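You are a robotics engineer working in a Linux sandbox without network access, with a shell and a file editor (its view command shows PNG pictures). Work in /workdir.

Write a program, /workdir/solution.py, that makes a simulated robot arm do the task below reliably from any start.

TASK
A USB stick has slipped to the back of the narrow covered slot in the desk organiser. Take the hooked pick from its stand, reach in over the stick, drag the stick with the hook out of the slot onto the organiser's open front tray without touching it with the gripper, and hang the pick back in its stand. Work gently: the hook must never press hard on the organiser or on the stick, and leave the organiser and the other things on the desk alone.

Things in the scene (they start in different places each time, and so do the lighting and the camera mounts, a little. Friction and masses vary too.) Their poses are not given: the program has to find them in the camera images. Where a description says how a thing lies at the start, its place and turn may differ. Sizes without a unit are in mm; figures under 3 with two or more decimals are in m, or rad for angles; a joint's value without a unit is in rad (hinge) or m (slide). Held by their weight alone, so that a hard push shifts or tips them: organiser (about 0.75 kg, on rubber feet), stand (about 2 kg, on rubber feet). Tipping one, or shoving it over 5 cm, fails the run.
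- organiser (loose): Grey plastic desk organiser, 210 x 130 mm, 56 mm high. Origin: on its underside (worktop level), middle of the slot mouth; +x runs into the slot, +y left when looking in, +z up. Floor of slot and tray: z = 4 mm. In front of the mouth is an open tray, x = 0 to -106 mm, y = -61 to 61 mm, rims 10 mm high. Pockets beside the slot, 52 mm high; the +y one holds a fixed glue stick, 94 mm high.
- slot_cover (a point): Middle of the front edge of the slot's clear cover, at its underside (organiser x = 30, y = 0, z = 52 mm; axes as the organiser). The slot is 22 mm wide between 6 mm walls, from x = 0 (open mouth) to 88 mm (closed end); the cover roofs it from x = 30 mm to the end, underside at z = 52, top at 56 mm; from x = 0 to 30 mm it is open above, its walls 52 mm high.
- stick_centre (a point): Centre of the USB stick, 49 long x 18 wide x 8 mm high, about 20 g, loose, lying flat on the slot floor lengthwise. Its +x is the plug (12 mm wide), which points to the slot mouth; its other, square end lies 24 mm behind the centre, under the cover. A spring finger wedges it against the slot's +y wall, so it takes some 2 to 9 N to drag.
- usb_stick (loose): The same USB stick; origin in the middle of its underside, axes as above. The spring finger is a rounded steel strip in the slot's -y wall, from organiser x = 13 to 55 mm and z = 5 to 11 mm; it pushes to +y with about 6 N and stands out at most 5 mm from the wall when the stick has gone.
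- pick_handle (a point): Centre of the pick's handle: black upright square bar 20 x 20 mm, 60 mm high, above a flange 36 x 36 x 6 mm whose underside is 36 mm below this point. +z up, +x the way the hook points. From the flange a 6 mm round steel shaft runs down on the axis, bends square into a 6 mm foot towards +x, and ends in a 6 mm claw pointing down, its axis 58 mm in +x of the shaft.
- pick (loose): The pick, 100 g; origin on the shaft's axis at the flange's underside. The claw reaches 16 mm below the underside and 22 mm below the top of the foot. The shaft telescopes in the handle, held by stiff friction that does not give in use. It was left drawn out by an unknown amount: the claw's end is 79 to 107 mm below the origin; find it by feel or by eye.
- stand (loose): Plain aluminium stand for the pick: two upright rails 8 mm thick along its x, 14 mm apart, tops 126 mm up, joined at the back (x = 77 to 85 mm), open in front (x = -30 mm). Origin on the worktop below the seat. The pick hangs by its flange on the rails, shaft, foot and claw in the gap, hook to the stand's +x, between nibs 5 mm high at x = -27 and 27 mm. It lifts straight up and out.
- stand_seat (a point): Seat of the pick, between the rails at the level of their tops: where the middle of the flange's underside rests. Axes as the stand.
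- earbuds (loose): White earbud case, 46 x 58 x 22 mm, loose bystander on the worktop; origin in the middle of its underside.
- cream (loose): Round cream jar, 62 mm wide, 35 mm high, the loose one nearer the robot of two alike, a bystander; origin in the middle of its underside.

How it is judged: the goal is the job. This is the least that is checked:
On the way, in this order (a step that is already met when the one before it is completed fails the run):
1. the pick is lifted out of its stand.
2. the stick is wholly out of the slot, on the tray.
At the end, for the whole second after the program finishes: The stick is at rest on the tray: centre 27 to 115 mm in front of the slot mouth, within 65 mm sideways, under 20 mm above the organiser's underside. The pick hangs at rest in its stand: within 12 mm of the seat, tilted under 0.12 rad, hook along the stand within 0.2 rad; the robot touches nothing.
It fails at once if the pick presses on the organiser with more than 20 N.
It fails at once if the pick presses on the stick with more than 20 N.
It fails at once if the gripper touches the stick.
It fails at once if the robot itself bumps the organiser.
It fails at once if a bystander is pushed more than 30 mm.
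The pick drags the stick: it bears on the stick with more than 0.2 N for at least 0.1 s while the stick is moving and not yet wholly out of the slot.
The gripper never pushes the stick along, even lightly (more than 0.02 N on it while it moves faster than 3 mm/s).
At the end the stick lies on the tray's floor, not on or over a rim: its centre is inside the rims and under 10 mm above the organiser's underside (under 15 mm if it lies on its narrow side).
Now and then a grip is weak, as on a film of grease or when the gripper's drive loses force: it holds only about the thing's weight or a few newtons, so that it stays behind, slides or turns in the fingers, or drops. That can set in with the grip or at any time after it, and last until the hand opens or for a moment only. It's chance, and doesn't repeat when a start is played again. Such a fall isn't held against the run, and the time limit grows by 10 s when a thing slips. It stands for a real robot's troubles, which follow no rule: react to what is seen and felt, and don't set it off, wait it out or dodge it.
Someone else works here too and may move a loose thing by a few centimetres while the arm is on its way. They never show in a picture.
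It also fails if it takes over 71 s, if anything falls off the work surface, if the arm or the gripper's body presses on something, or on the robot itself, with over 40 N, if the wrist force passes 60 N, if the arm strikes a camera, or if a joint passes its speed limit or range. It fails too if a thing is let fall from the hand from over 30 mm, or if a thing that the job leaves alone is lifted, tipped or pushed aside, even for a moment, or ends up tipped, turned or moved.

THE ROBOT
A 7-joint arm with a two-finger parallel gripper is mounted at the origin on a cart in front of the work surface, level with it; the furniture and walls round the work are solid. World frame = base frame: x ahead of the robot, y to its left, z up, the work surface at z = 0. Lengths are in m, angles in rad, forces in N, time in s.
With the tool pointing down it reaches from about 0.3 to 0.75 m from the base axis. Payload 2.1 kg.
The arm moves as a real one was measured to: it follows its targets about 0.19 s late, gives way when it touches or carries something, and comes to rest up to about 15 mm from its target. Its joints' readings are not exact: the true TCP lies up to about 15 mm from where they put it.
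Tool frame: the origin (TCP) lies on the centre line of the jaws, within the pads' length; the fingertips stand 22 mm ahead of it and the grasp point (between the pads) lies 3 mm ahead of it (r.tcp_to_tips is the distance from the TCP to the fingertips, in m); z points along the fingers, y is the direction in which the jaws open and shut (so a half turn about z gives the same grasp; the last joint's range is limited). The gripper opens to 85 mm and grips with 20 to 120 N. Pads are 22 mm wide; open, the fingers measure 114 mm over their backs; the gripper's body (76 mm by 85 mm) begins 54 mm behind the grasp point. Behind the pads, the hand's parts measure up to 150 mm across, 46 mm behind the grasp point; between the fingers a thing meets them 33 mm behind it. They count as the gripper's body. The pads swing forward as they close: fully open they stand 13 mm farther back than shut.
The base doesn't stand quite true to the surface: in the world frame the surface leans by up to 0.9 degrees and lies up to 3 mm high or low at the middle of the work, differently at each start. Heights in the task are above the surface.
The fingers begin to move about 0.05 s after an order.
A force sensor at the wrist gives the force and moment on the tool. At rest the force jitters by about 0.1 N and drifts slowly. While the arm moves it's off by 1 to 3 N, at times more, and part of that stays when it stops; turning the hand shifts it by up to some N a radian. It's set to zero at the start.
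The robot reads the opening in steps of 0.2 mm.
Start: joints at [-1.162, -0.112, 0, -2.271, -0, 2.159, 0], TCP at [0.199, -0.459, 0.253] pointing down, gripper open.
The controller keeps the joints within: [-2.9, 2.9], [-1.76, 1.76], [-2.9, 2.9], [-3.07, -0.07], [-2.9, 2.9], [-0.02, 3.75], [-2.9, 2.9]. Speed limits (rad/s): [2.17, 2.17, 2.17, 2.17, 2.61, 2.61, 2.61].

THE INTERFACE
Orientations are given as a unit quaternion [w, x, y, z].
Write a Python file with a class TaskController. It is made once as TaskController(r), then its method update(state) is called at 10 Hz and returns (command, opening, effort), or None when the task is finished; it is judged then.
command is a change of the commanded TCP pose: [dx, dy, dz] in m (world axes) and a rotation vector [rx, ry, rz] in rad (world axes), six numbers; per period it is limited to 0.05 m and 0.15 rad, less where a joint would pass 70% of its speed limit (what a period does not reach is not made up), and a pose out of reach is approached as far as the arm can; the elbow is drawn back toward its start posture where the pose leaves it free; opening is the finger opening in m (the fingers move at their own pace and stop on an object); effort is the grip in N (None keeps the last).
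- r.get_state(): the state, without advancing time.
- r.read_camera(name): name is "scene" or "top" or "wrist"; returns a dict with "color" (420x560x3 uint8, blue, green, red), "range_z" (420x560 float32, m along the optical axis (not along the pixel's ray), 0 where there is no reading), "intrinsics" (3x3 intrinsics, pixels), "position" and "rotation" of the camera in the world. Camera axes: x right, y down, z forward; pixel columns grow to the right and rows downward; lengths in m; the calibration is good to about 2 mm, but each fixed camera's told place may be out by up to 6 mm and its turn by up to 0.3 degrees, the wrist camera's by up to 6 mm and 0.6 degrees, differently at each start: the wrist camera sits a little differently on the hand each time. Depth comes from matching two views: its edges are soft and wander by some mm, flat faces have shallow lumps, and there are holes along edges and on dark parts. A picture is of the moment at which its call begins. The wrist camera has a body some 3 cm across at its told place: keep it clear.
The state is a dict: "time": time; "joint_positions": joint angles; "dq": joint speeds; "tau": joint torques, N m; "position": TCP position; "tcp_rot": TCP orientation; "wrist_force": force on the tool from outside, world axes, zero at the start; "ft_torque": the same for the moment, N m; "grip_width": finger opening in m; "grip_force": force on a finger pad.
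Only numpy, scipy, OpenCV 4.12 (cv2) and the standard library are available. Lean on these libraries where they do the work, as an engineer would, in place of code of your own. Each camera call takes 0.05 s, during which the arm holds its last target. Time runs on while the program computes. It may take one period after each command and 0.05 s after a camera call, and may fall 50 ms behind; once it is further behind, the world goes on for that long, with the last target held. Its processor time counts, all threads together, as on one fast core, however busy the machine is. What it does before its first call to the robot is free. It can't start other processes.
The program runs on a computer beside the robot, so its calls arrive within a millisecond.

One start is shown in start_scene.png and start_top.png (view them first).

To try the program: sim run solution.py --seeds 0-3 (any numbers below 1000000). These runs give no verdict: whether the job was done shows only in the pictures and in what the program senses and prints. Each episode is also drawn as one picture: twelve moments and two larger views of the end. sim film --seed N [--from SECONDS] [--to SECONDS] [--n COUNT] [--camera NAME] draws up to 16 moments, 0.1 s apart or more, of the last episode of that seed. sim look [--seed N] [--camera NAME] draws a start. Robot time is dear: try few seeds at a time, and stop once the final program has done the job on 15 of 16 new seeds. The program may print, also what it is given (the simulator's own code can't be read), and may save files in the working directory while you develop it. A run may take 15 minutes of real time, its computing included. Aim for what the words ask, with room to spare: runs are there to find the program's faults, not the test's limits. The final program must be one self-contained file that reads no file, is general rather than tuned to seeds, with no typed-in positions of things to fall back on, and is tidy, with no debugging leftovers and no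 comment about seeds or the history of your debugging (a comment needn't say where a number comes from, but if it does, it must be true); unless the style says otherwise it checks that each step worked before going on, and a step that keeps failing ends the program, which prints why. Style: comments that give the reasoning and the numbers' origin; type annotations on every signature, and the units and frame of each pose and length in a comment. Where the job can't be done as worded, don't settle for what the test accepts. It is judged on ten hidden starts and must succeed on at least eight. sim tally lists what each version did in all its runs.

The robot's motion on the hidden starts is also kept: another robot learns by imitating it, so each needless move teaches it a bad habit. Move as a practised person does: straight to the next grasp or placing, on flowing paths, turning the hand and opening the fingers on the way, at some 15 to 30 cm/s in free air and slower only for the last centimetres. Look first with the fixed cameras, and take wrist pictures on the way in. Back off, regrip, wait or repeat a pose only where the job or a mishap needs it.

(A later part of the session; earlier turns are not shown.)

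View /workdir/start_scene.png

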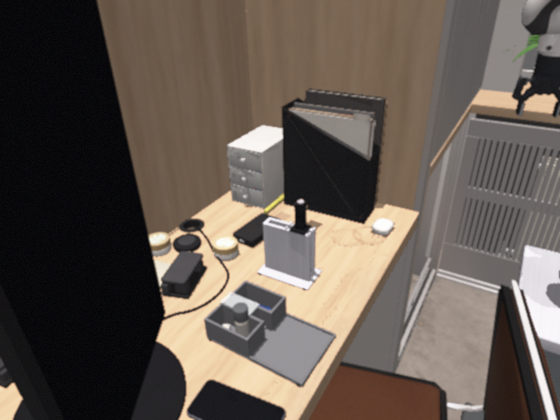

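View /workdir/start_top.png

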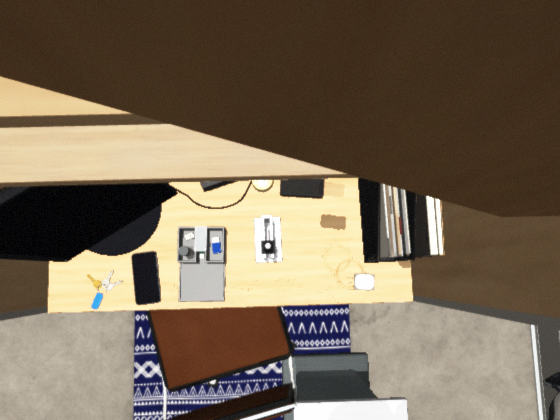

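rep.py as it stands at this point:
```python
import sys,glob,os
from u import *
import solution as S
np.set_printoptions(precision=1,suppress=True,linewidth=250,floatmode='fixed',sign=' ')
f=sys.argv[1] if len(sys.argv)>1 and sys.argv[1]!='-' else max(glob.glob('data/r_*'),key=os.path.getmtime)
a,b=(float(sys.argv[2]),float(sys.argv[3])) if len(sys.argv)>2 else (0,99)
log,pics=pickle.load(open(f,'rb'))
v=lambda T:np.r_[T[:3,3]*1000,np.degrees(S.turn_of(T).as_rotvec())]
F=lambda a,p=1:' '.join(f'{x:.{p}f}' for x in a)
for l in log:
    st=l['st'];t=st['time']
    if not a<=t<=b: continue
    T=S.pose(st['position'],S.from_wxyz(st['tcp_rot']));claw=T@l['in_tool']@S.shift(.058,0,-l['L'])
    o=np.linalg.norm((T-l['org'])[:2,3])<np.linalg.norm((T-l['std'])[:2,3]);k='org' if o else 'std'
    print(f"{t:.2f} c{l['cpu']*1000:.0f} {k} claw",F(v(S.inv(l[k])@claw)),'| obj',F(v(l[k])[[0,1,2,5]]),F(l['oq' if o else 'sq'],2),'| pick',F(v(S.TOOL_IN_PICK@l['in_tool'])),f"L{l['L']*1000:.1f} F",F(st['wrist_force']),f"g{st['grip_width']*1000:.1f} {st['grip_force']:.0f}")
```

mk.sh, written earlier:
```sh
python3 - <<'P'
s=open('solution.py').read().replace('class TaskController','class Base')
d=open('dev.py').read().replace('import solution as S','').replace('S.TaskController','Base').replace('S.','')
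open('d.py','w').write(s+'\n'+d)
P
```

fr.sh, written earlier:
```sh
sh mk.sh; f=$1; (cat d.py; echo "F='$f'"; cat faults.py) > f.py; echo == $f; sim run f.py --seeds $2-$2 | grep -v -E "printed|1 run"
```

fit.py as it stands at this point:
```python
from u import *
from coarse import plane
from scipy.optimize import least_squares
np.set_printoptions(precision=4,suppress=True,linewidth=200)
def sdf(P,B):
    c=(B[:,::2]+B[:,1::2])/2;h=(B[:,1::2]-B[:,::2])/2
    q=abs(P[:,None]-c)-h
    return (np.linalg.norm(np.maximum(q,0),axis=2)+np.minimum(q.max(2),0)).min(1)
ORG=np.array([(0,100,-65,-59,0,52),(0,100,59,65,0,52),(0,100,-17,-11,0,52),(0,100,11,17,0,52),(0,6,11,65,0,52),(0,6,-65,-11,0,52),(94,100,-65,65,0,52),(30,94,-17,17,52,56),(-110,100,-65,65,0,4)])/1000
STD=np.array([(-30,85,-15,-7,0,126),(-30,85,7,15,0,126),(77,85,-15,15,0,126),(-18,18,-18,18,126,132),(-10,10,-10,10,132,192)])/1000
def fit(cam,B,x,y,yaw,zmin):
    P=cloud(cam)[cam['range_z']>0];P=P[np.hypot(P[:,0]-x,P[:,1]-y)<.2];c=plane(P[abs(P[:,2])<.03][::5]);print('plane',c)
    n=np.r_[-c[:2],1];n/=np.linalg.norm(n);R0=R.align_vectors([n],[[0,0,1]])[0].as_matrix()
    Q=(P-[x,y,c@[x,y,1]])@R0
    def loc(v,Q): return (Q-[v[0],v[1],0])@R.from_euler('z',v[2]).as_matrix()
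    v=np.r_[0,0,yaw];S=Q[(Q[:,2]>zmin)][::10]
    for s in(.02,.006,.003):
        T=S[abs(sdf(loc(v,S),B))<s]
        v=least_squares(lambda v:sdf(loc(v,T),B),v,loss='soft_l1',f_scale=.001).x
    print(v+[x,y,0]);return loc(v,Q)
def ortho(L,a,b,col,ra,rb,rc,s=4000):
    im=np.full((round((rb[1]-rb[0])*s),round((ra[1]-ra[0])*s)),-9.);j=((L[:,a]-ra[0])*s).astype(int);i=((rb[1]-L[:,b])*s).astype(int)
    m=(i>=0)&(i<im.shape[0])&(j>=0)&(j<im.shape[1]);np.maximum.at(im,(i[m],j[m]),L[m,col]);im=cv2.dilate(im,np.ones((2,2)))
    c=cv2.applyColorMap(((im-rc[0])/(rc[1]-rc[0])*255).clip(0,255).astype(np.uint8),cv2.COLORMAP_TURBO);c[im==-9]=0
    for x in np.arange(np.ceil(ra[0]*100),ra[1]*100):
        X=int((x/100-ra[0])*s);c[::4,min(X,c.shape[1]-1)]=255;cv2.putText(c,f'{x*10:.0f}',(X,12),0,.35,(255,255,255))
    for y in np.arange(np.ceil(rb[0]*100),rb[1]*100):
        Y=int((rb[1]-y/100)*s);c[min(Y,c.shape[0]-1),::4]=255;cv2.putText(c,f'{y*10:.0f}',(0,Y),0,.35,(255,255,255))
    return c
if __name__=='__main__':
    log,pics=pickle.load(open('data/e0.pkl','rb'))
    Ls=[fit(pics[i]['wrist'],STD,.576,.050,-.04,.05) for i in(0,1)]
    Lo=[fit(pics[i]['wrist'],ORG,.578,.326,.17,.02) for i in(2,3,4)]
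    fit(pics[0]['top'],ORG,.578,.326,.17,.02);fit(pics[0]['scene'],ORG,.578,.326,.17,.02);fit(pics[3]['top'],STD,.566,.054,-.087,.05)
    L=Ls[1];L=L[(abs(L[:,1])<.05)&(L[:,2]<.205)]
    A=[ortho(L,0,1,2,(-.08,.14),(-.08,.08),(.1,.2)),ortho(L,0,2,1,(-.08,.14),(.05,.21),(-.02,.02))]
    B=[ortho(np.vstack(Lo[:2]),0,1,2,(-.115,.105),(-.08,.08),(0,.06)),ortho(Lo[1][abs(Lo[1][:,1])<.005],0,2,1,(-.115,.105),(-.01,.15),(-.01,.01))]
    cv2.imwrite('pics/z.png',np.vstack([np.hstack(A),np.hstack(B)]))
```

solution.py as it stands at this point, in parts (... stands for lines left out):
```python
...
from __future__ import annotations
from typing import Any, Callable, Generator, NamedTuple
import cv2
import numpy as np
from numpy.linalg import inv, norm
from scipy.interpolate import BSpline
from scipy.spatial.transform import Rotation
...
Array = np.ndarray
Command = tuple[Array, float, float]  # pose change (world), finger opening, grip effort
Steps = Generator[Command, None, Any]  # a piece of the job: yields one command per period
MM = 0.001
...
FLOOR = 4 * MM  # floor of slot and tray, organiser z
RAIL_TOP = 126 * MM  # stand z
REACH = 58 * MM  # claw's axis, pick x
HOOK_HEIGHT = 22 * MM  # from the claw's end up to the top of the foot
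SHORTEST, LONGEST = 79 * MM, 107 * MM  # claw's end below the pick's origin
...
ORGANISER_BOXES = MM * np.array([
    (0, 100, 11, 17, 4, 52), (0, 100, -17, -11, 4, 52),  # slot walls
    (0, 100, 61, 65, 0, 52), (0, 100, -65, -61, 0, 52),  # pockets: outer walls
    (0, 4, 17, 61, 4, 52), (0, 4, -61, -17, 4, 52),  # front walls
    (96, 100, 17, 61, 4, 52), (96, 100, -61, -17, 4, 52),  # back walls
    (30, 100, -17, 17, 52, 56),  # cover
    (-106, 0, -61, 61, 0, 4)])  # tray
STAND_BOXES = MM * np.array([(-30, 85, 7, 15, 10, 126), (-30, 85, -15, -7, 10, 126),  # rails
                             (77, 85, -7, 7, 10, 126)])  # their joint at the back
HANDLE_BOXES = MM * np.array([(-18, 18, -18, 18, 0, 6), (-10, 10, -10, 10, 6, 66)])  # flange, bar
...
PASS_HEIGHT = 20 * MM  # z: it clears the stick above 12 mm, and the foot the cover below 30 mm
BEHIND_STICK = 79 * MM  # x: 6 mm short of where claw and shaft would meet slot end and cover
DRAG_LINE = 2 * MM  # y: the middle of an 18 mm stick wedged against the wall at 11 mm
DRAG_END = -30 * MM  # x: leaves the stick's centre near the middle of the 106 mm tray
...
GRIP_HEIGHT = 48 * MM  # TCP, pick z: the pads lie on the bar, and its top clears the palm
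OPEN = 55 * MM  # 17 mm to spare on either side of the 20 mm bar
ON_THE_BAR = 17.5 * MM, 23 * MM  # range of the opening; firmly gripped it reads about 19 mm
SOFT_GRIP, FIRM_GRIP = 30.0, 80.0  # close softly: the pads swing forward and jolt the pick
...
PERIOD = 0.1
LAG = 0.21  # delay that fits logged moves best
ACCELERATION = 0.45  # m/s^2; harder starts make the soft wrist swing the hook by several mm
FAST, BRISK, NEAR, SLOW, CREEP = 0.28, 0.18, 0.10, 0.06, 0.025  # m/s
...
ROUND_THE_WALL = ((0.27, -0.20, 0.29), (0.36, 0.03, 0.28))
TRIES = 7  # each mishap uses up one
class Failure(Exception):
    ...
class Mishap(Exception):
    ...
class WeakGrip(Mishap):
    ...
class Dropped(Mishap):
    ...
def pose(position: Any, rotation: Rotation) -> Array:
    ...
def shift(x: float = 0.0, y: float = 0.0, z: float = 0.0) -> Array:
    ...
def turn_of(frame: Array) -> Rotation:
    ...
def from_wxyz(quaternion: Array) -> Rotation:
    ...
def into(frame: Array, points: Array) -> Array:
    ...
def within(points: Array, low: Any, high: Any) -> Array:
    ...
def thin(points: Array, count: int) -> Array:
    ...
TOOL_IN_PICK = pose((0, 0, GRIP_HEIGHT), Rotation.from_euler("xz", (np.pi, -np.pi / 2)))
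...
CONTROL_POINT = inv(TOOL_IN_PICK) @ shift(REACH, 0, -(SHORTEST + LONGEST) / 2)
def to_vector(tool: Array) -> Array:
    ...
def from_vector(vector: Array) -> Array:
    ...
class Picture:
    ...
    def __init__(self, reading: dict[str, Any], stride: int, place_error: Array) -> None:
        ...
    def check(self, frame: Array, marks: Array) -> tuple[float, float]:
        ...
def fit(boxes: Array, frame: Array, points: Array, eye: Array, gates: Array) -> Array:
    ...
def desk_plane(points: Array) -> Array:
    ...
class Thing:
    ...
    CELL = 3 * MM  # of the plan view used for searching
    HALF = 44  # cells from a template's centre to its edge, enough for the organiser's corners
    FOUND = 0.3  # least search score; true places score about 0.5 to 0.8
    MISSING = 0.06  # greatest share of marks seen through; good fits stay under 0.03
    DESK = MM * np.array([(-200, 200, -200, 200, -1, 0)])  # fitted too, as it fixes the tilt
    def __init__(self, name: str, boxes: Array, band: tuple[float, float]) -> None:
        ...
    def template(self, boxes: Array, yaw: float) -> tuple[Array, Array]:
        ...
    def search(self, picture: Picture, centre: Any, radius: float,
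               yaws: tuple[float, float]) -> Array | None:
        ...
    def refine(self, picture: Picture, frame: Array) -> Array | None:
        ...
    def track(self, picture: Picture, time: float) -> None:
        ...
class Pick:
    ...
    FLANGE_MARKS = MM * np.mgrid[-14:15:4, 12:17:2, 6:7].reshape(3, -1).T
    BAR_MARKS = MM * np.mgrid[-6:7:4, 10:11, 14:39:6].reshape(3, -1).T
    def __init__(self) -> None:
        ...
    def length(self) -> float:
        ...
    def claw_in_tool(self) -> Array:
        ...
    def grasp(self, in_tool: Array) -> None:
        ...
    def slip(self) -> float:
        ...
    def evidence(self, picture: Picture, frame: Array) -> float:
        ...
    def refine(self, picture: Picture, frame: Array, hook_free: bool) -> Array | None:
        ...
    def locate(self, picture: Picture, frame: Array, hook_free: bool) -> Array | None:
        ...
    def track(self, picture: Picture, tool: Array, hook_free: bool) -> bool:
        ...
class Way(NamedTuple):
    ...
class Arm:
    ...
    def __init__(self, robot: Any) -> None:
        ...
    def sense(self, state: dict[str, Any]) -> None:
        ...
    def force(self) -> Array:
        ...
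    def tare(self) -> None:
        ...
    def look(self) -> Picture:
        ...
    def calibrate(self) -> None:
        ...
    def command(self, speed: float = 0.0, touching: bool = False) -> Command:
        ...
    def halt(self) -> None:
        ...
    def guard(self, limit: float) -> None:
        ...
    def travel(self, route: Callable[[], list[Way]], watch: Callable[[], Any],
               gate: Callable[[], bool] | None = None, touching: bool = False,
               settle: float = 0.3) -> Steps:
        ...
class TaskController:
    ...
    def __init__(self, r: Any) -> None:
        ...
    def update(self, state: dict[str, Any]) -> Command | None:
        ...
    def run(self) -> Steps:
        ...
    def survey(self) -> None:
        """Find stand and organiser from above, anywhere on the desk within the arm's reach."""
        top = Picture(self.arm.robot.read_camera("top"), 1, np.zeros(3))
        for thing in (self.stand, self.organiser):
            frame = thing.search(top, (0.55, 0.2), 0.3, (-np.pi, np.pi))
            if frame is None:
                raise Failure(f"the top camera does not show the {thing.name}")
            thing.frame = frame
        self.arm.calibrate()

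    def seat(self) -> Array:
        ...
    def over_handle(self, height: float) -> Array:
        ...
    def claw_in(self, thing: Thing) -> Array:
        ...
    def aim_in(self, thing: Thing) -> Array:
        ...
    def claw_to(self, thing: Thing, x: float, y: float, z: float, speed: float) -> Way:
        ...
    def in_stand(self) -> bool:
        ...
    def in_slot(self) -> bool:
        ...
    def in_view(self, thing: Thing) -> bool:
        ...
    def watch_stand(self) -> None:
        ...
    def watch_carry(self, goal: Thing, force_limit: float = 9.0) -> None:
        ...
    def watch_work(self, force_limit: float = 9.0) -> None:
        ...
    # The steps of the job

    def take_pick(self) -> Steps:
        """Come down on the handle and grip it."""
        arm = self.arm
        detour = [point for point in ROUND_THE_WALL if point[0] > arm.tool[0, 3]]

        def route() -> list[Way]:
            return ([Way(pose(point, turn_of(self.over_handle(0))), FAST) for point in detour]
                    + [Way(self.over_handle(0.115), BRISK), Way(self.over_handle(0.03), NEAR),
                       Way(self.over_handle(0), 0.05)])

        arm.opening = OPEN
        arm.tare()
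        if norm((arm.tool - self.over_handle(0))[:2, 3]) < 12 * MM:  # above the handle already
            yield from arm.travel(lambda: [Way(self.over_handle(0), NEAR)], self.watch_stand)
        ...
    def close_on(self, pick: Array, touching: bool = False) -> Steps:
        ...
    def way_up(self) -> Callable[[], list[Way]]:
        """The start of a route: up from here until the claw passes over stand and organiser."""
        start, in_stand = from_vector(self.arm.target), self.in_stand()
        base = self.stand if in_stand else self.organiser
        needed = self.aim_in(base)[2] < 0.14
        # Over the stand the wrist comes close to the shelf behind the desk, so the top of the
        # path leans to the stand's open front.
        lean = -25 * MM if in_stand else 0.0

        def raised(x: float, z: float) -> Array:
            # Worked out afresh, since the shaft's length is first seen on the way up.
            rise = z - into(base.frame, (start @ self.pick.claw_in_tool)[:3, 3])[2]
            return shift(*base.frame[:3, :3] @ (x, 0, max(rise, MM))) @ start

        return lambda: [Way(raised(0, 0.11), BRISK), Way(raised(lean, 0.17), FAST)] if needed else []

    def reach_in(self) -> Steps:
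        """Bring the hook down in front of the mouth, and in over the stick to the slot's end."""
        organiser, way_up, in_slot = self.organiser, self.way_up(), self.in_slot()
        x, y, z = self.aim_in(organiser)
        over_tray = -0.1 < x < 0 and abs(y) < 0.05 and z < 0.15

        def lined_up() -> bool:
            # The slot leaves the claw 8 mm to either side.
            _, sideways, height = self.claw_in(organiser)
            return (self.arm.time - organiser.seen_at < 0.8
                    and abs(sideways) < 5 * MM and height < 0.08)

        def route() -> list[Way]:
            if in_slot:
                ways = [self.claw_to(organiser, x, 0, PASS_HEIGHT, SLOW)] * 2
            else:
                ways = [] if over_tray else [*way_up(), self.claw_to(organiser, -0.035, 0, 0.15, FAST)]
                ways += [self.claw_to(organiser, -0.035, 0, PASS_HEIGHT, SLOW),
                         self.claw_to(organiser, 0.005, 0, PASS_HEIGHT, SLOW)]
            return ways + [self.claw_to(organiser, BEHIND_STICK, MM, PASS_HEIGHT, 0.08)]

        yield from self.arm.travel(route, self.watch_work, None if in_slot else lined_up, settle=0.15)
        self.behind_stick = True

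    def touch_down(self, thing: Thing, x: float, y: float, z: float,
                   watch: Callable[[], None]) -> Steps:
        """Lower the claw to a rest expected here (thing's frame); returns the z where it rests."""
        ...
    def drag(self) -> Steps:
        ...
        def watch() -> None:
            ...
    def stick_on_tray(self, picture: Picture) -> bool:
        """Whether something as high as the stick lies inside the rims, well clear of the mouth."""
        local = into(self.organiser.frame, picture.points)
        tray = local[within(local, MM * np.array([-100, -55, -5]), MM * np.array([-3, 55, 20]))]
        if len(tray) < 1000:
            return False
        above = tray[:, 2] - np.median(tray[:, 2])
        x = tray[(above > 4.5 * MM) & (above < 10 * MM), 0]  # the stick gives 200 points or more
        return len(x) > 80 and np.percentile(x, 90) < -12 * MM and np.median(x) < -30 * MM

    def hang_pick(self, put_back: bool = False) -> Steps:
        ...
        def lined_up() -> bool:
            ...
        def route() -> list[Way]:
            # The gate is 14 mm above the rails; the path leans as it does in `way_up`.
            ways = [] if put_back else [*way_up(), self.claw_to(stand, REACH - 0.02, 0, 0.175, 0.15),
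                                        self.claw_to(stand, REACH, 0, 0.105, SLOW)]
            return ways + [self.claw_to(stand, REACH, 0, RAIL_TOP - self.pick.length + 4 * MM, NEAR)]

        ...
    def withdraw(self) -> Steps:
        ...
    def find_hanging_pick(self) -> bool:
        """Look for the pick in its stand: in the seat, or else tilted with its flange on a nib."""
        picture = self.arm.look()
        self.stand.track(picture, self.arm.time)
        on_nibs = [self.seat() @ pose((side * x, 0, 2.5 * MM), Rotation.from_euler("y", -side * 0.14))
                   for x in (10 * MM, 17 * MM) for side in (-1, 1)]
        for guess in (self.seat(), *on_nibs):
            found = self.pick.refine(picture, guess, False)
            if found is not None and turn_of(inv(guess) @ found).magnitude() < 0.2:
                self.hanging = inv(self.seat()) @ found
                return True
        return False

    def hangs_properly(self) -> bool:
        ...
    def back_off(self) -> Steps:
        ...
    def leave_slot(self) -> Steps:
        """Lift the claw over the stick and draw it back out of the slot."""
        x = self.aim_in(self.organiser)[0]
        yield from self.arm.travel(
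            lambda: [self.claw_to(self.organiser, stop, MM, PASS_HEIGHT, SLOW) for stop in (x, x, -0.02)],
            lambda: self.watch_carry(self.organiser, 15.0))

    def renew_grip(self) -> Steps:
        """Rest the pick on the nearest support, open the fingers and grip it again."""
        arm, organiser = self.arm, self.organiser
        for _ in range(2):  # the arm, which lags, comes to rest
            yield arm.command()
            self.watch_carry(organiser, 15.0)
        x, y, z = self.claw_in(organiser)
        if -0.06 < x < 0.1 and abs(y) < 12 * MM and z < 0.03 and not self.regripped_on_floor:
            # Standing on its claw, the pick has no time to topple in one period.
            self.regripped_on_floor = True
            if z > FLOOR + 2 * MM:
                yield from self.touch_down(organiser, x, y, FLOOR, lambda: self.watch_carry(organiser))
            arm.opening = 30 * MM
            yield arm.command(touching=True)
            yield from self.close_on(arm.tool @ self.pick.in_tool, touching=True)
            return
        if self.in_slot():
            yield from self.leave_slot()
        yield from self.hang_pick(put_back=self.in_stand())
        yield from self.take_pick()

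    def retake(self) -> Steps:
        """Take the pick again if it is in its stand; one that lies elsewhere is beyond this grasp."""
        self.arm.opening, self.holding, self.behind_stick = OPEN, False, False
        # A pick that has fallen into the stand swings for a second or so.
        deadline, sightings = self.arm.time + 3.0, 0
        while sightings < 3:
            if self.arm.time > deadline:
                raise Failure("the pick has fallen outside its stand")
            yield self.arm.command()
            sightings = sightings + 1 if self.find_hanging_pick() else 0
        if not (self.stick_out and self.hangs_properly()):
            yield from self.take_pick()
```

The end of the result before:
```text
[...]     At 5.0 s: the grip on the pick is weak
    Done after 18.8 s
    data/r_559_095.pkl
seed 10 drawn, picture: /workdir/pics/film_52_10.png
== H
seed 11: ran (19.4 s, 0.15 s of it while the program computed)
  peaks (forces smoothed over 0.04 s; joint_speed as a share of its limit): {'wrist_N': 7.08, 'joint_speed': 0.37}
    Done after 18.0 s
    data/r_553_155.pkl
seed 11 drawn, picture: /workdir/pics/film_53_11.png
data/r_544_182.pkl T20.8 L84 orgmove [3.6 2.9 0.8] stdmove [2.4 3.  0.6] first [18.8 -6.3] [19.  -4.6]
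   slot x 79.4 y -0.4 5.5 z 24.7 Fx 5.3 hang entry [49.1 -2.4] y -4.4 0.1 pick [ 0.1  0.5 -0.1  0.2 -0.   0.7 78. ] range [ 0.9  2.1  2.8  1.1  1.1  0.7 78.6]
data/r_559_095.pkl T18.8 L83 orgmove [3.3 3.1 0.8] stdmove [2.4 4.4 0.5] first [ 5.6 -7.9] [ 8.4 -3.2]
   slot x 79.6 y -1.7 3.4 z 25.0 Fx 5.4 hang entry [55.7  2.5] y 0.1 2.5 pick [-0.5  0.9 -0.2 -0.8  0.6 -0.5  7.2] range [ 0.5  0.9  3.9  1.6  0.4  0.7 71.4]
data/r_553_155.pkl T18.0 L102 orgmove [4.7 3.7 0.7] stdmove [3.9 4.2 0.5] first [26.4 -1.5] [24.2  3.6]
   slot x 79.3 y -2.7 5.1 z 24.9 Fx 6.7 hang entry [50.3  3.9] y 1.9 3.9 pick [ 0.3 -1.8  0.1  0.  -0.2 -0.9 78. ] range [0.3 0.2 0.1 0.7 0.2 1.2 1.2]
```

```bash
cd /workdir; sed -i 's/y+(.010 if/y+(.013 if/; s/(0,.01,0)/(0,.013,0)/' faults.py; sh fr.sh G 12; sh fr.sh H 13; python3 summ.py 2; python3 rep.py - 14.5 20 | cut -d'|' -f1,3
```

```text
== G
seed 12: ran (24.84 s, 0.34 s of it while the program computed)
  peaks (forces smoothed over 0.04 s; joint_speed as a share of its limit): {'wrist_N': 4.16, 'joint_speed': 0.46}
    At 12.1 s: the stick did not come out
    Done after 23.4 s
    data/r_568_281.pkl
seed 12 drawn, picture: /workdir/pics/film_54_12.png
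== H
seed 13: ran (21.72 s, 0.23 s of it while the program computed)
  peaks (forces smoothed over 0.04 s; joint_speed as a share of its limit): {'wrist_N': 7.31, 'joint_speed': 0.41}
    At 15.8 s: met a force of 17 N
    Done after 20.2 s
    data/r_556_401.pkl
seed 13 drawn, picture: /workdir/pics/film_55_13.png
data/r_568_281.pkl T23.4 L86 orgmove [3.2 6.2 0.8] stdmove [1.8 3.2 0.5] first [ 11.2 -10.7] [12.  -9.9]
   slot x 80.1 y -1.4 7.3 z 26.5 Fx 5.9 hang entry [48.6  2. ] y -0.9 2.0 pick [ 0.2 -0.6  1.  -0.9  0.   0.1 78.5] range [0.4 0.3 0.2 0.9 0.5 0.5 0.6]
data/r_556_401.pkl T20.2 L102 orgmove [5.3 4.1 0.7] stdmove [3.7 5.  0.6] first [ 1.4 -2.9] [9.4 0.3]
   slot x 79.8 y -1.0 5.8 z 23.4 Fx 6.1 hang entry [42.5 13.8] y -2.4 20.3 pick [ 0.5  0.2  0.3 -0.1 -0.5 -0.3 78. ] range [0.4 0.2 0.2 0.5 0.3 0.5 3.3]
14.50 c52 org claw 23.8 -77.7 168.4 -0.3 -0.7 -4.4 | pick 0.8 0.4 0.2 0.3 -0.3 0.1 L101.8 F 0.8 1.0 -0.3 g19.1 78
14.65 c47 org claw 43.3 -106.8 168.0 -0.5 -0.6 -5.6 | pick 0.9 0.4 0.2 0.3 -0.3 0.1 L101.8 F 1.0 0.1 -1.3 g19.1 78
14.80 c46 std claw -15.9 76.4 167.6 -0.3 -0.3 2.3 | pick 0.9 0.4 0.2 0.3 -0.2 0.0 L101.8 F 1.1 0.9 -1.5 g19.1 78
14.95 c31 std claw 0.4 56.0 167.3 -0.3 -0.3 1.2 | pick 0.8 0.4 0.2 0.4 -0.2 -0.1 L101.8 F 1.0 0.8 -0.4 g19.1 78
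15.10 c53 std claw 12.4 38.7 167.0 -0.1 0.1 0.3 | pick 0.8 0.4 0.2 0.4 -0.2 0.0 L101.8 F -0.1 0.1 -0.6 g19.1 78
15.25 c39 std claw 21.7 21.5 162.3 -0.2 0.5 -0.4 | pick 0.8 0.4 0.2 0.4 -0.2 -0.1 L101.8 F 0.4 -0.0 -0.4 g19.1 78
15.40 c34 std claw 28.6 11.7 152.9 -0.4 0.9 -1.0 | pick 0.7 0.4 0.2 0.4 -0.2 -0.1 L101.8 F 1.1 1.3 -0.7 g19.1 78
15.55 c35 std claw 32.6 10.5 143.1 -0.6 1.1 -0.6 | pick 0.7 0.4 0.2 0.4 -0.2 -0.0 L101.8 F 0.3 0.8 -0.9 g19.1 78
15.70 c42 std claw 36.7 12.5 134.6 -0.6 1.0 -0.5 | pick 0.7 0.4 0.2 0.4 -0.2 -0.1 L101.8 F 1.1 0.6 -0.6 g19.1 78
15.85 c28 std claw 42.5 13.8 124.0 -0.6 0.8 -0.4 | pick 0.6 0.4 0.2 0.4 -0.3 -0.1 L101.8 F -4.7 1.9 15.5 g19.1 81
16.00 c2 std claw 46.1 17.2 116.1 -0.2 0.7 -0.3 | pick 0.6 0.4 0.2 0.4 -0.3 -0.1 L101.8 F 1.7 3.1 -1.3 g19.1 78
16.10 c1 std claw 45.9 18.2 115.2 -0.3 0.8 -0.2 | pick 0.6 0.4 0.2 0.4 -0.3 -0.1 L101.8 F 1.2 0.9 -2.1 g19.1 78
16.20 c34 std claw 47.2 20.3 123.9 -0.2 0.7 -0.1 | pick 0.6 0.4 0.2 0.3 -0.2 0.1 L101.8 F 0.6 1.0 -1.5 g19.1 78
16.35 c43 std claw 49.0 20.7 134.4 0.2 0.3 -0.3 | pick 0.6 0.4 0.2 0.4 -0.2 -0.0 L101.8 F 0.8 1.1 -1.3 g19.1 78
16.50 c41 std claw 47.0 18.6 142.0 0.2 0.4 -0.4 | pick 0.6 0.4 0.2 0.4 -0.3 -0.0 L101.8 F 0.9 1.6 -1.5 g19.1 78
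16.65 c40 std claw 43.8 17.3 156.8 0.2 0.6 -0.2 | pick 0.7 0.4 0.2 0.3 -0.2 0.0 L101.8 F 0.7 1.9 0.4 g19.1 78
16.80 c49 std claw 45.1 11.6 165.3 0.7 0.2 -0.5 | pick 0.7 0.4 0.2 0.3 -0.3 0.0 L101.8 F 1.6 1.6 0.2 g19.1 78
16.95 c48 std claw 43.5 0.9 156.0 0.2 0.8 -0.5 | pick 0.7 0.4 0.2 0.4 -0.3 0.0 L101.8 F 1.8 -0.3 -0.5 g19.1 78
17.10 c100 std claw 40.8 -4.3 145.5 -0.0 1.2 -0.4 | pick 0.8 0.4 0.2 0.3 -0.3 0.1 L101.8 F 0.4 1.0 -1.3 g19.1 78
17.25 c34 std claw 41.1 -3.7 138.2 0.1 1.1 -0.3 | pick 0.7 0.4 0.2 0.3 -0.3 0.1 L101.8 F -0.1 1.5 -0.1 g19.1 78
17.40 c35 std claw 44.9 -2.4 127.1 0.2 0.8 -0.4 | pick 0.7 0.4 0.2 0.4 -0.3 0.1 L101.8 F 1.1 1.0 -1.1 g19.1 78
17.55 c31 std claw 48.7 -2.0 112.4 0.1 0.8 -0.5 | pick 0.7 0.4 0.2 0.4 -0.3 0.1 L101.8 F 0.8 0.8 -1.1 g19.1 78
17.70 c33 std claw 52.4 -1.9 98.1 0.0 0.8 -0.4 | pick 0.7 0.4 0.2 0.4 -0.3 0.1 L101.8 F 1.2 1.2 -1.5 g19.1 78
17.85 c46 std claw 55.1 -1.7 85.4 -0.0 0.7 -0.4 | pick 0.7 0.4 0.2 0.4 -0.3 0.1 L101.8 F -0.6 0.5 -0.5 g19.1 78
18.00 c45 std claw 56.6 -1.2 73.7 -0.1 0.7 -0.4 | pick 0.7 0.4 0.2 0.4 -0.3 0.1 L101.8 F 0.4 0.9 -1.0 g19.1 78
18.15 c32 std claw 57.4 -0.8 62.0 -0.1 0.6 -0.4 | pick 0.7 0.4 0.2 0.4 -0.3 0.1 L101.8 F 1.0 0.9 -0.6 g19.1 78
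18.30 c45 std claw 58.1 -0.6 49.5 -0.1 0.5 -0.3 | pick 0.7 0.4 0.2 0.4 -0.3 0.1 L101.8 F 0.8 1.3 -1.2 g19.1 78
18.45 c36 std claw 58.4 -0.8 36.8 -0.1 0.5 -0.3 | pick 0.7 0.4 0.2 0.4 -0.3 0.1 L101.8 F 1.1 1.6 -1.7 g19.1 78
18.60 c48 std claw 58.2 -1.0 29.7 -0.2 0.5 -0.2 | pick 0.7 0.4 0.2 0.4 -0.3 0.1 L101.8 F 0.8 0.8 -1.7 g19.1 78
18.75 c40 std claw 58.8 -0.4 28.0 -0.1 0.3 -0.2 | pick 0.7 0.4 0.2 0.4 -0.3 0.1 L101.8 F 0.8 0.9 -0.8 g19.1 78
18.90 c44 std claw 58.6 0.2 26.0 0.0 0.3 -0.1 | pick 0.7 0.4 0.2 0.4 -0.3 0.1 L101.8 F 0.8 0.8 -0.4 g19.1 78
19.05 c1 std claw 58.2 0.5 23.9 0.1 0.3 -0.1 | pick 0.7 0.4 0.2 0.4 -0.3 0.1 L101.8 F 1.3 0.9 0.4 g19.1 79
19.15 c1 std claw 58.5 0.9 23.9 0.1 0.2 -0.1 | pick 0.7 0.4 0.2 0.4 -0.3 0.1 L101.8 F 0.7 0.9 -0.3 g25.0 0
19.25 c3 std claw 58.5 0.8 23.9 0.2 0.3 -0.1 | pick 0.7 0.4 0.2 0.4 -0.3 0.1 L101.8 F 0.6 0.9 0.2 g39.9 0
19.35 c3 std claw 58.6 0.6 23.9 0.2 0.3 -0.1 | pick 0.7 0.4 0.2 0.4 -0.3 0.1 L101.8 F 1.0 1.0 0.5 g54.1 0
19.45 c2 std claw 58.8 0.6 24.0 0.2 0.3 -0.1 | pick 0.7 0.4 0.2 0.4 -0.3 0.1 L101.8 F 0.6 0.9 -0.2 g55.0 0
19.55 c2 std claw 60.4 1.8 26.4 0.4 0.1 -0.1 | pick 0.7 0.4 0.2 0.4 -0.3 0.1 L101.8 F -0.1 1.0 -0.9 g55.0 0
19.65 c3 std claw 64.3 4.8 33.9 0.7 -0.5 -0.1 | pick 0.7 0.4 0.2 0.4 -0.3 0.1 L101.8 F 0.6 0.3 -0.5 g55.0 0
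19.75 c3 std claw 66.5 6.9 46.3 1.1 -0.8 -0.1 | pick 0.7 0.4 0.2 0.4 -0.3 0.1 L101.8 F 0.5 1.3 -0.3 g55.0 0
19.85 c2 std claw 66.7 7.8 61.4 1.3 -1.0 -0.1 | pick 0.7 0.4 0.2 0.4 -0.3 0.1 L101.8 F 0.6 1.4 0.1 g55.0 0
19.95 c2 std claw 65.5 7.4 75.1 1.4 -1.1 -0.0 | pick 0.7 0.4 0.2 0.4 -0.3 0.1 L101.8 F 0.8 2.3 0.3 g55.0 0
```

```bash
cd /workdir; python3 - <<'E'
s=open('solution.py').read()
def rep(a,b):
    global s
    assert s.count(a)==1,a
    s=s.replace(a,b)
rep("  # the stick gives 200 points or more","  # the stick gives some 200 to 600 points")
rep("thing.search(top, (0.55, 0.2), 0.3, (-np.pi, np.pi))","thing.search(top, *WORK_AREA, (-np.pi, np.pi))")
rep("TRIES = 7","WORK_AREA = (0.55, 0.2), 0.3  # centre (world x, y) and half width of the desk within reach\nTRIES = 7")
rep('''        return lambda: [Way(raised(0, 0.11), BRISK), Way(raised(lean, 0.17), FAST)] if needed else []''','''        def route() -> list[Way]:
            return [Way(raised(0, 0.11), BRISK), Way(raised(lean, 0.17), FAST)] if needed else []

        return route''')
rep('''                ways = [] if over_tray else [*way_up(), self.claw_to(organiser, -0.035, 0, 0.15, FAST)]
''','''                across = [*way_up(), self.claw_to(organiser, -0.035, 0, 0.15, FAST)]
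                ways = [] if over_tray else across
''')
rep('''        yield from self.arm.travel(route, self.watch_work, None if in_slot else lined_up, settle=0.15)''','''        gate = None if in_slot else lined_up  # it lies 15 mm before the mouth
        yield from self.arm.travel(route, self.watch_work, gate, settle=0.15)''')
rep('''            ways = [] if put_back else [*way_up(), self.claw_to(stand, REACH - 0.02, 0, 0.175, 0.15),
                                        self.claw_to(stand, REACH, 0, 0.105, SLOW)]
            return ways + [self.claw_to(stand, REACH, 0, RAIL_TOP - self.pick.length + 4 * MM, NEAR)]''','''            across = [*way_up(), self.claw_to(stand, REACH - 0.02, 0, 0.175, 0.15),
                      self.claw_to(stand, REACH, 0, 0.105, SLOW)]
            over_seat = self.claw_to(stand, REACH, 0, RAIL_TOP - self.pick.length + 4 * MM, NEAR)
            return [over_seat] if put_back else [*across, over_seat]''')
rep('''        on_nibs = [self.seat() @ pose((side * x, 0, 2.5 * MM), Rotation.from_euler("y", -side * 0.14))
                   for x in (10 * MM, 17 * MM) for side in (-1, 1)]''','''        # A 5 mm nib under one edge of the 36 mm flange tilts it by 0.14 rad.
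        on_nibs = [self.seat() @ pose((end * x, 0, 2.5 * MM), Rotation.from_euler("y", -end * 0.14))
                   for x in (10 * MM, 17 * MM) for end in (-1, 1)]''')
rep('''        x = self.aim_in(self.organiser)[0]
        yield from self.arm.travel(
            lambda: [self.claw_to(self.organiser, stop, MM, PASS_HEIGHT, SLOW) for stop in (x, x, -0.02)],
            lambda: self.watch_carry(self.organiser, 15.0))''','''        organiser = self.organiser
        here = self.aim_in(organiser)[0]  # x; used twice, so that the path rises before it turns
        yield from self.arm.travel(
            lambda: [self.claw_to(organiser, x, MM, PASS_HEIGHT, SLOW) for x in (here, here, -0.02)],
            lambda: self.watch_carry(organiser, 15.0))''')
rep('''                yield from self.touch_down(organiser, x, y, FLOOR, lambda: self.watch_carry(organiser))''','''                yield from self.touch_down(organiser, x, y, FLOOR,
                                           lambda: self.watch_carry(organiser))''')
rep('''        """Take the pick again if it is in its stand; one that lies elsewhere is beyond this grasp."""''','''        """Take the pick again from its stand; one that lies elsewhere is beyond this grasp."""''')
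open('solution.py','w').write(s)
E
awk 'length>102{print FILENAME": "FNR": "length}' solution.py; wc -l solution.py; sim run solution.py --seeds 100-107 | grep -v printed
```

```text
892 solution.py
seed 100: ran (19.95 s, 0.1 s of it while the program computed)
  peaks (forces smoothed over 0.04 s; joint_speed as a share of its limit): {'wrist_N': 4.37, 'joint_speed': 0.38}
    Done after 18.6 s
seed 101: ran (18.82 s, 0.12 s of it while the program computed)
  peaks (forces smoothed over 0.04 s; joint_speed as a share of its limit): {'wrist_N': 4.05, 'joint_speed': 0.4}
    Done after 17.5 s
seed 102: ran (19.49 s, 0.19 s of it while the program computed)
  peaks (forces smoothed over 0.04 s; joint_speed as a share of its limit): {'wrist_N': 4.37, 'joint_speed': 0.34}
    Done after 18.1 s
seed 103: ran (20.82 s, 0.12 s of it while the program computed)
  peaks (forces smoothed over 0.04 s; joint_speed as a share of its limit): {'wrist_N': 3.48, 'joint_speed': 0.44}
    Done after 19.5 s
seed 104: ran (20.08 s, 0.28 s of it while the program computed)
  peaks (forces smoothed over 0.04 s; joint_speed as a share of its limit): {'wrist_N': 4.82, 'joint_speed': 0.33}
    Done after 18.7 s
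seed 105: ran (20.26 s, 0.16 s of it while the program computed)
  peaks (forces smoothed over 0.04 s; joint_speed as a share of its limit): {'wrist_N': 4.07, 'joint_speed': 0.38}
    Done after 18.9 s
seed 106: ran (19.24 s, 0.14 s of it while the program computed)
  peaks (forces smoothed over 0.04 s; joint_speed as a share of its limit): {'wrist_N': 4.2, 'joint_speed': 0.38}
    Done after 17.9 s
seed 107: ran (19.07 s, 0.17 s of it while the program computed)
  peaks (forces smoothed over 0.04 s; joint_speed as a share of its limit): {'wrist_N': 4.58, 'joint_speed': 0.35}
    Done after 17.7 s
seed 100 drawn, picture: /workdir/pics/film_63_100.png
seed 101 drawn, picture: /workdir/pics/film_63_101.png
seed 102 drawn, picture: /workdir/pics/film_63_102.png
seed 103 drawn, picture: /workdir/pics/film_63_103.png
seed 104 drawn, picture: /workdir/pics/film_63_104.png
seed 105 drawn, picture: /workdir/pics/film_63_105.png
seed 106 drawn, picture: /workdir/pics/film_63_106.png
seed 107 drawn, picture: /workdir/pics/film_63_107.png
8 run
```

```bash
cd /workdir; sim run solution.py --seeds 108-115 | grep -v -E "printed|drawn"; sim tally | tail -2; python3 - <<'E'
import cv2,glob,numpy as np
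T=[]
for s in range(100,116):
    im=cv2.imread(glob.glob(f'pics/film_*_{s}.png')[0])[675:]
    t=np.hstack([cv2.resize(im[130:340,220:520],(214,150)),cv2.resize(im[160:340,770:1010],(200,150))]);t=cv2.resize(t,None,fx=1.15,fy=1.15)
    t=np.hstack([cv2.resize(im[130:340,220:500],(200,270*3//4+68)),cv2.resize(im[160:340,770:1000],(300,270))]);cv2.putText(t,str(s),(5,20),0,.7,(0,0,255),2);T.append(t)
cv2.imwrite('pics/z.png',np.vstack([np.hstack(T[i:i+4]) for i in range(0,16,4)]))
E
```

View /workdir/pics/z.png

```text
seed 108: ran (19.45 s, 0.45 s of it while the program computed)
  peaks (forces smoothed over 0.04 s; joint_speed as a share of its limit): {'wrist_N': 4.38, 'joint_speed': 0.36}
    Done after 18.1 s
seed 109: ran (19.34 s, 0.44 s of it while the program computed)
  peaks (forces smoothed over 0.04 s; joint_speed as a share of its limit): {'wrist_N': 4.27, 'joint_speed': 0.35}
    Done after 18.0 s
seed 110: ran (19.72 s, 0.28 s of it while the program computed)
  peaks (forces smoothed over 0.04 s; joint_speed as a share of its limit): {'wrist_N': 3.85, 'joint_speed': 0.4}
    Done after 18.4 s
seed 111: ran (19.65 s, 0.5 s of it while the program computed)
  peaks (forces smoothed over 0.04 s; joint_speed as a share of its limit): {'wrist_N': 3.29, 'joint_speed': 0.33}
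    Done after 18.3 s
seed 112: ran (20.1 s, 0.1 s of it while the program computed)
  peaks (forces smoothed over 0.04 s; joint_speed as a share of its limit): {'wrist_N': 5.14, 'joint_speed': 0.36}
    Done after 18.8 s
seed 113: ran (22.74 s, 0.14 s of it while the program computed)
  peaks (forces smoothed over 0.04 s; joint_speed as a share of its limit): {'wrist_N': 5.68, 'joint_speed': 0.47}
    At 5.8 s: the grip on the pick is weak
    At 6.1 s: the pick slipped out of the fingers
    Done after 21.4 s
seed 114: ran (21.01 s, 0.16 s of it while the program computed)
  peaks (forces smoothed over 0.04 s; joint_speed as a share of its limit): {'wrist_N': 3.42, 'joint_speed': 0.46}
    Done after 19.7 s
seed 115: ran (21.32 s, 0.17 s of it while the program computed)
  peaks (forces smoothed over 0.04 s; joint_speed as a share of its limit): {'wrist_N': 3.58, 'joint_speed': 0.39}
    At 4.9 s: the grip on the pick is weak
    Done after 20.0 s
8 run
version 24, f.py: 1 runs, on seeds 13; peak wrist force 7 N, highest fall 0 mm, largest shift of a thing to be left alone 0 mm
version 25, solution.py as it stands: 16 runs, on seeds 100-115; peak wrist force 6 N, highest fall 0 mm, largest shift of a thing to be left alone 0 mm
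```

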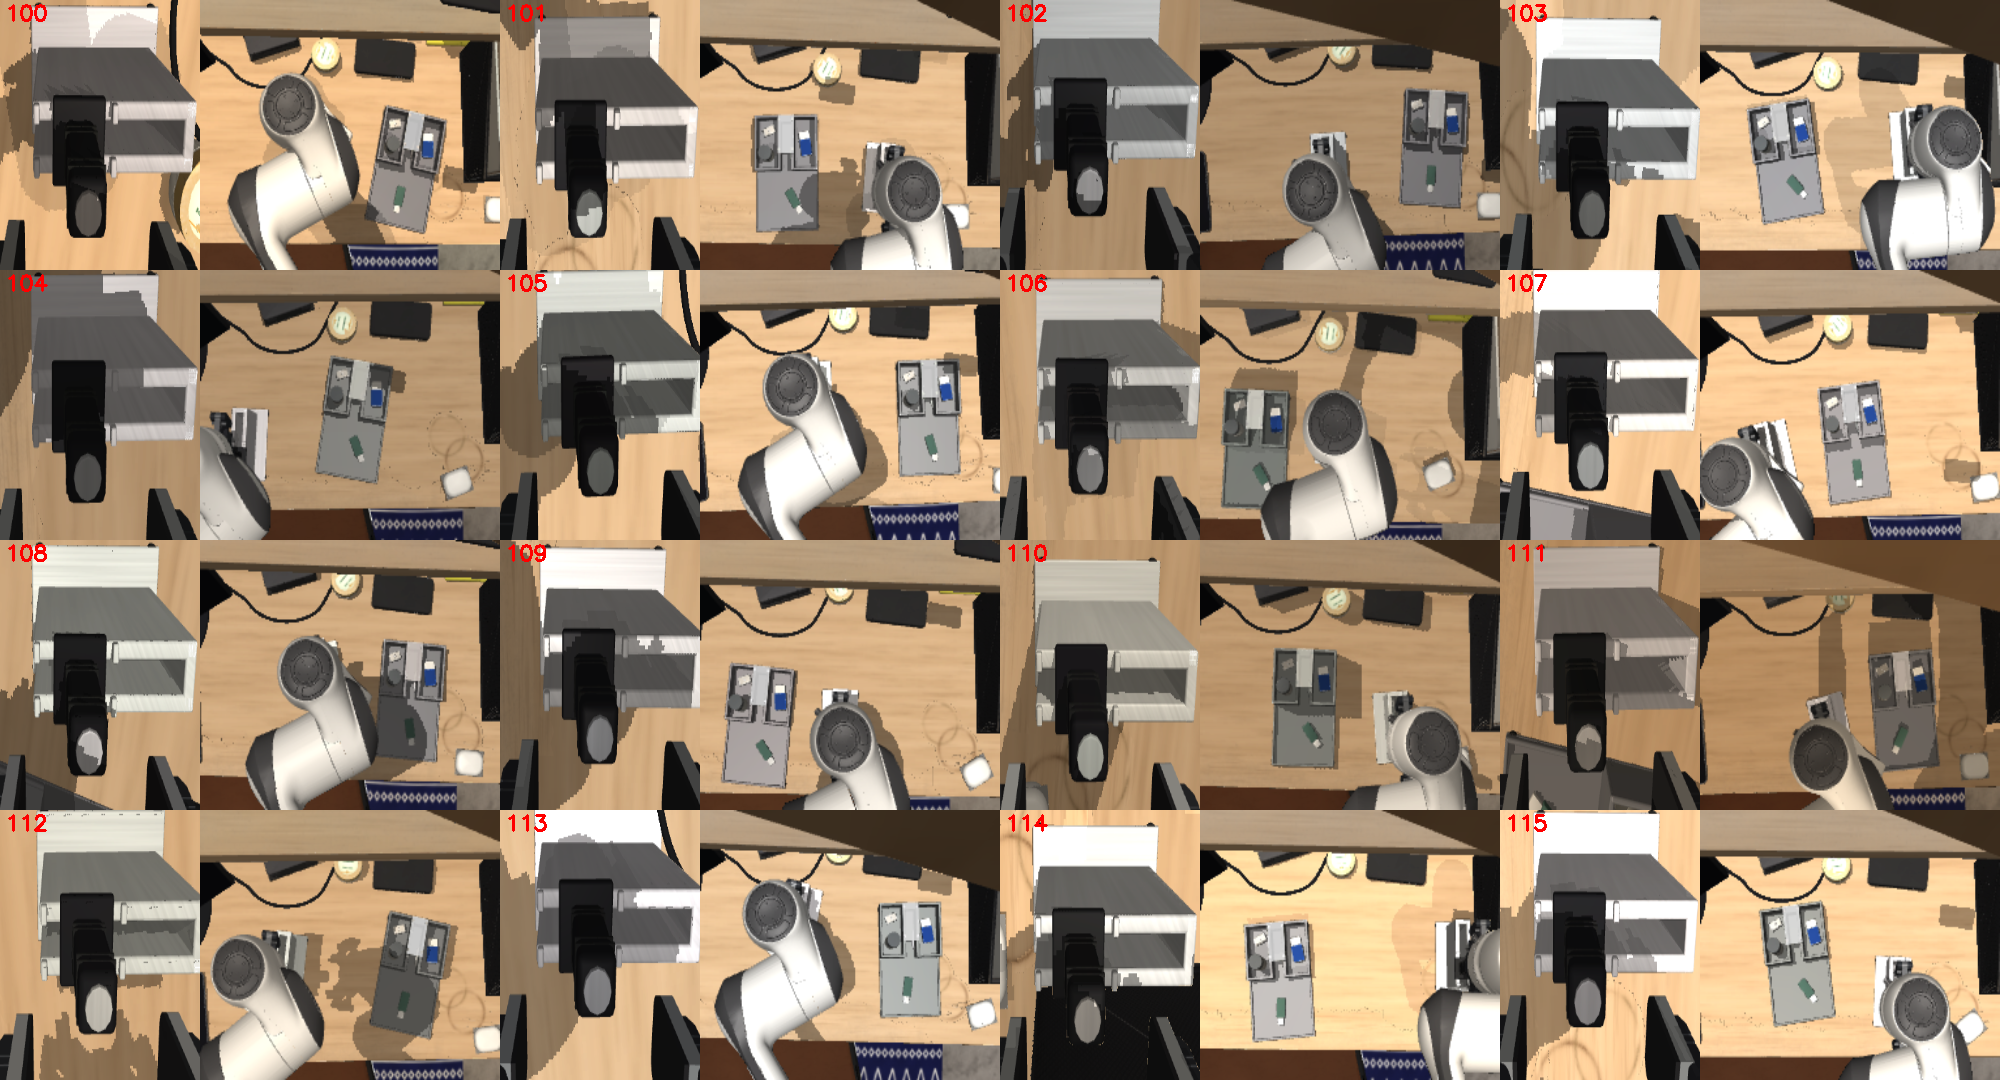

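```bash
cd /workdir; sim tally | cut -c1-150 | sed -n '8,30p'; rm -rf data __pycache__ a.py cap.py coarse.py d.py dev.py ex1.py f.py faults.py fit.py fr.sh mk.sh rep.py summ.py t1.py u.py; ls
```

```text
version 20, f.py: 1 runs, on seeds 4; peak wrist force 4 N, highest fall 20 mm, largest shift of a thing to be left alone 0 mm
version 21, f.py: 1 runs, on seeds 10; peak wrist force 4 N, highest fall 0 mm, largest shift of a thing to be left alone 0 mm
version 22, f.py: 1 runs, on seeds 11; peak wrist force 7 N, highest fall 0 mm, largest shift of a thing to be left alone 0 mm
version 23, f.py: 1 runs, on seeds 12; peak wrist force 4 N, highest fall 0 mm, largest shift of a thing to be left alone 0 mm
version 24, f.py: 1 runs, on seeds 13; peak wrist force 7 N, highest fall 0 mm, largest shift of a thing to be left alone 0 mm
version 25, solution.py as it stands: 16 runs, on seeds 100-115; peak wrist force 6 N, highest fall 0 mm, largest shift of a thing to be left alone 0 
pics
solution.py
start_scene.png
start_top.png
```

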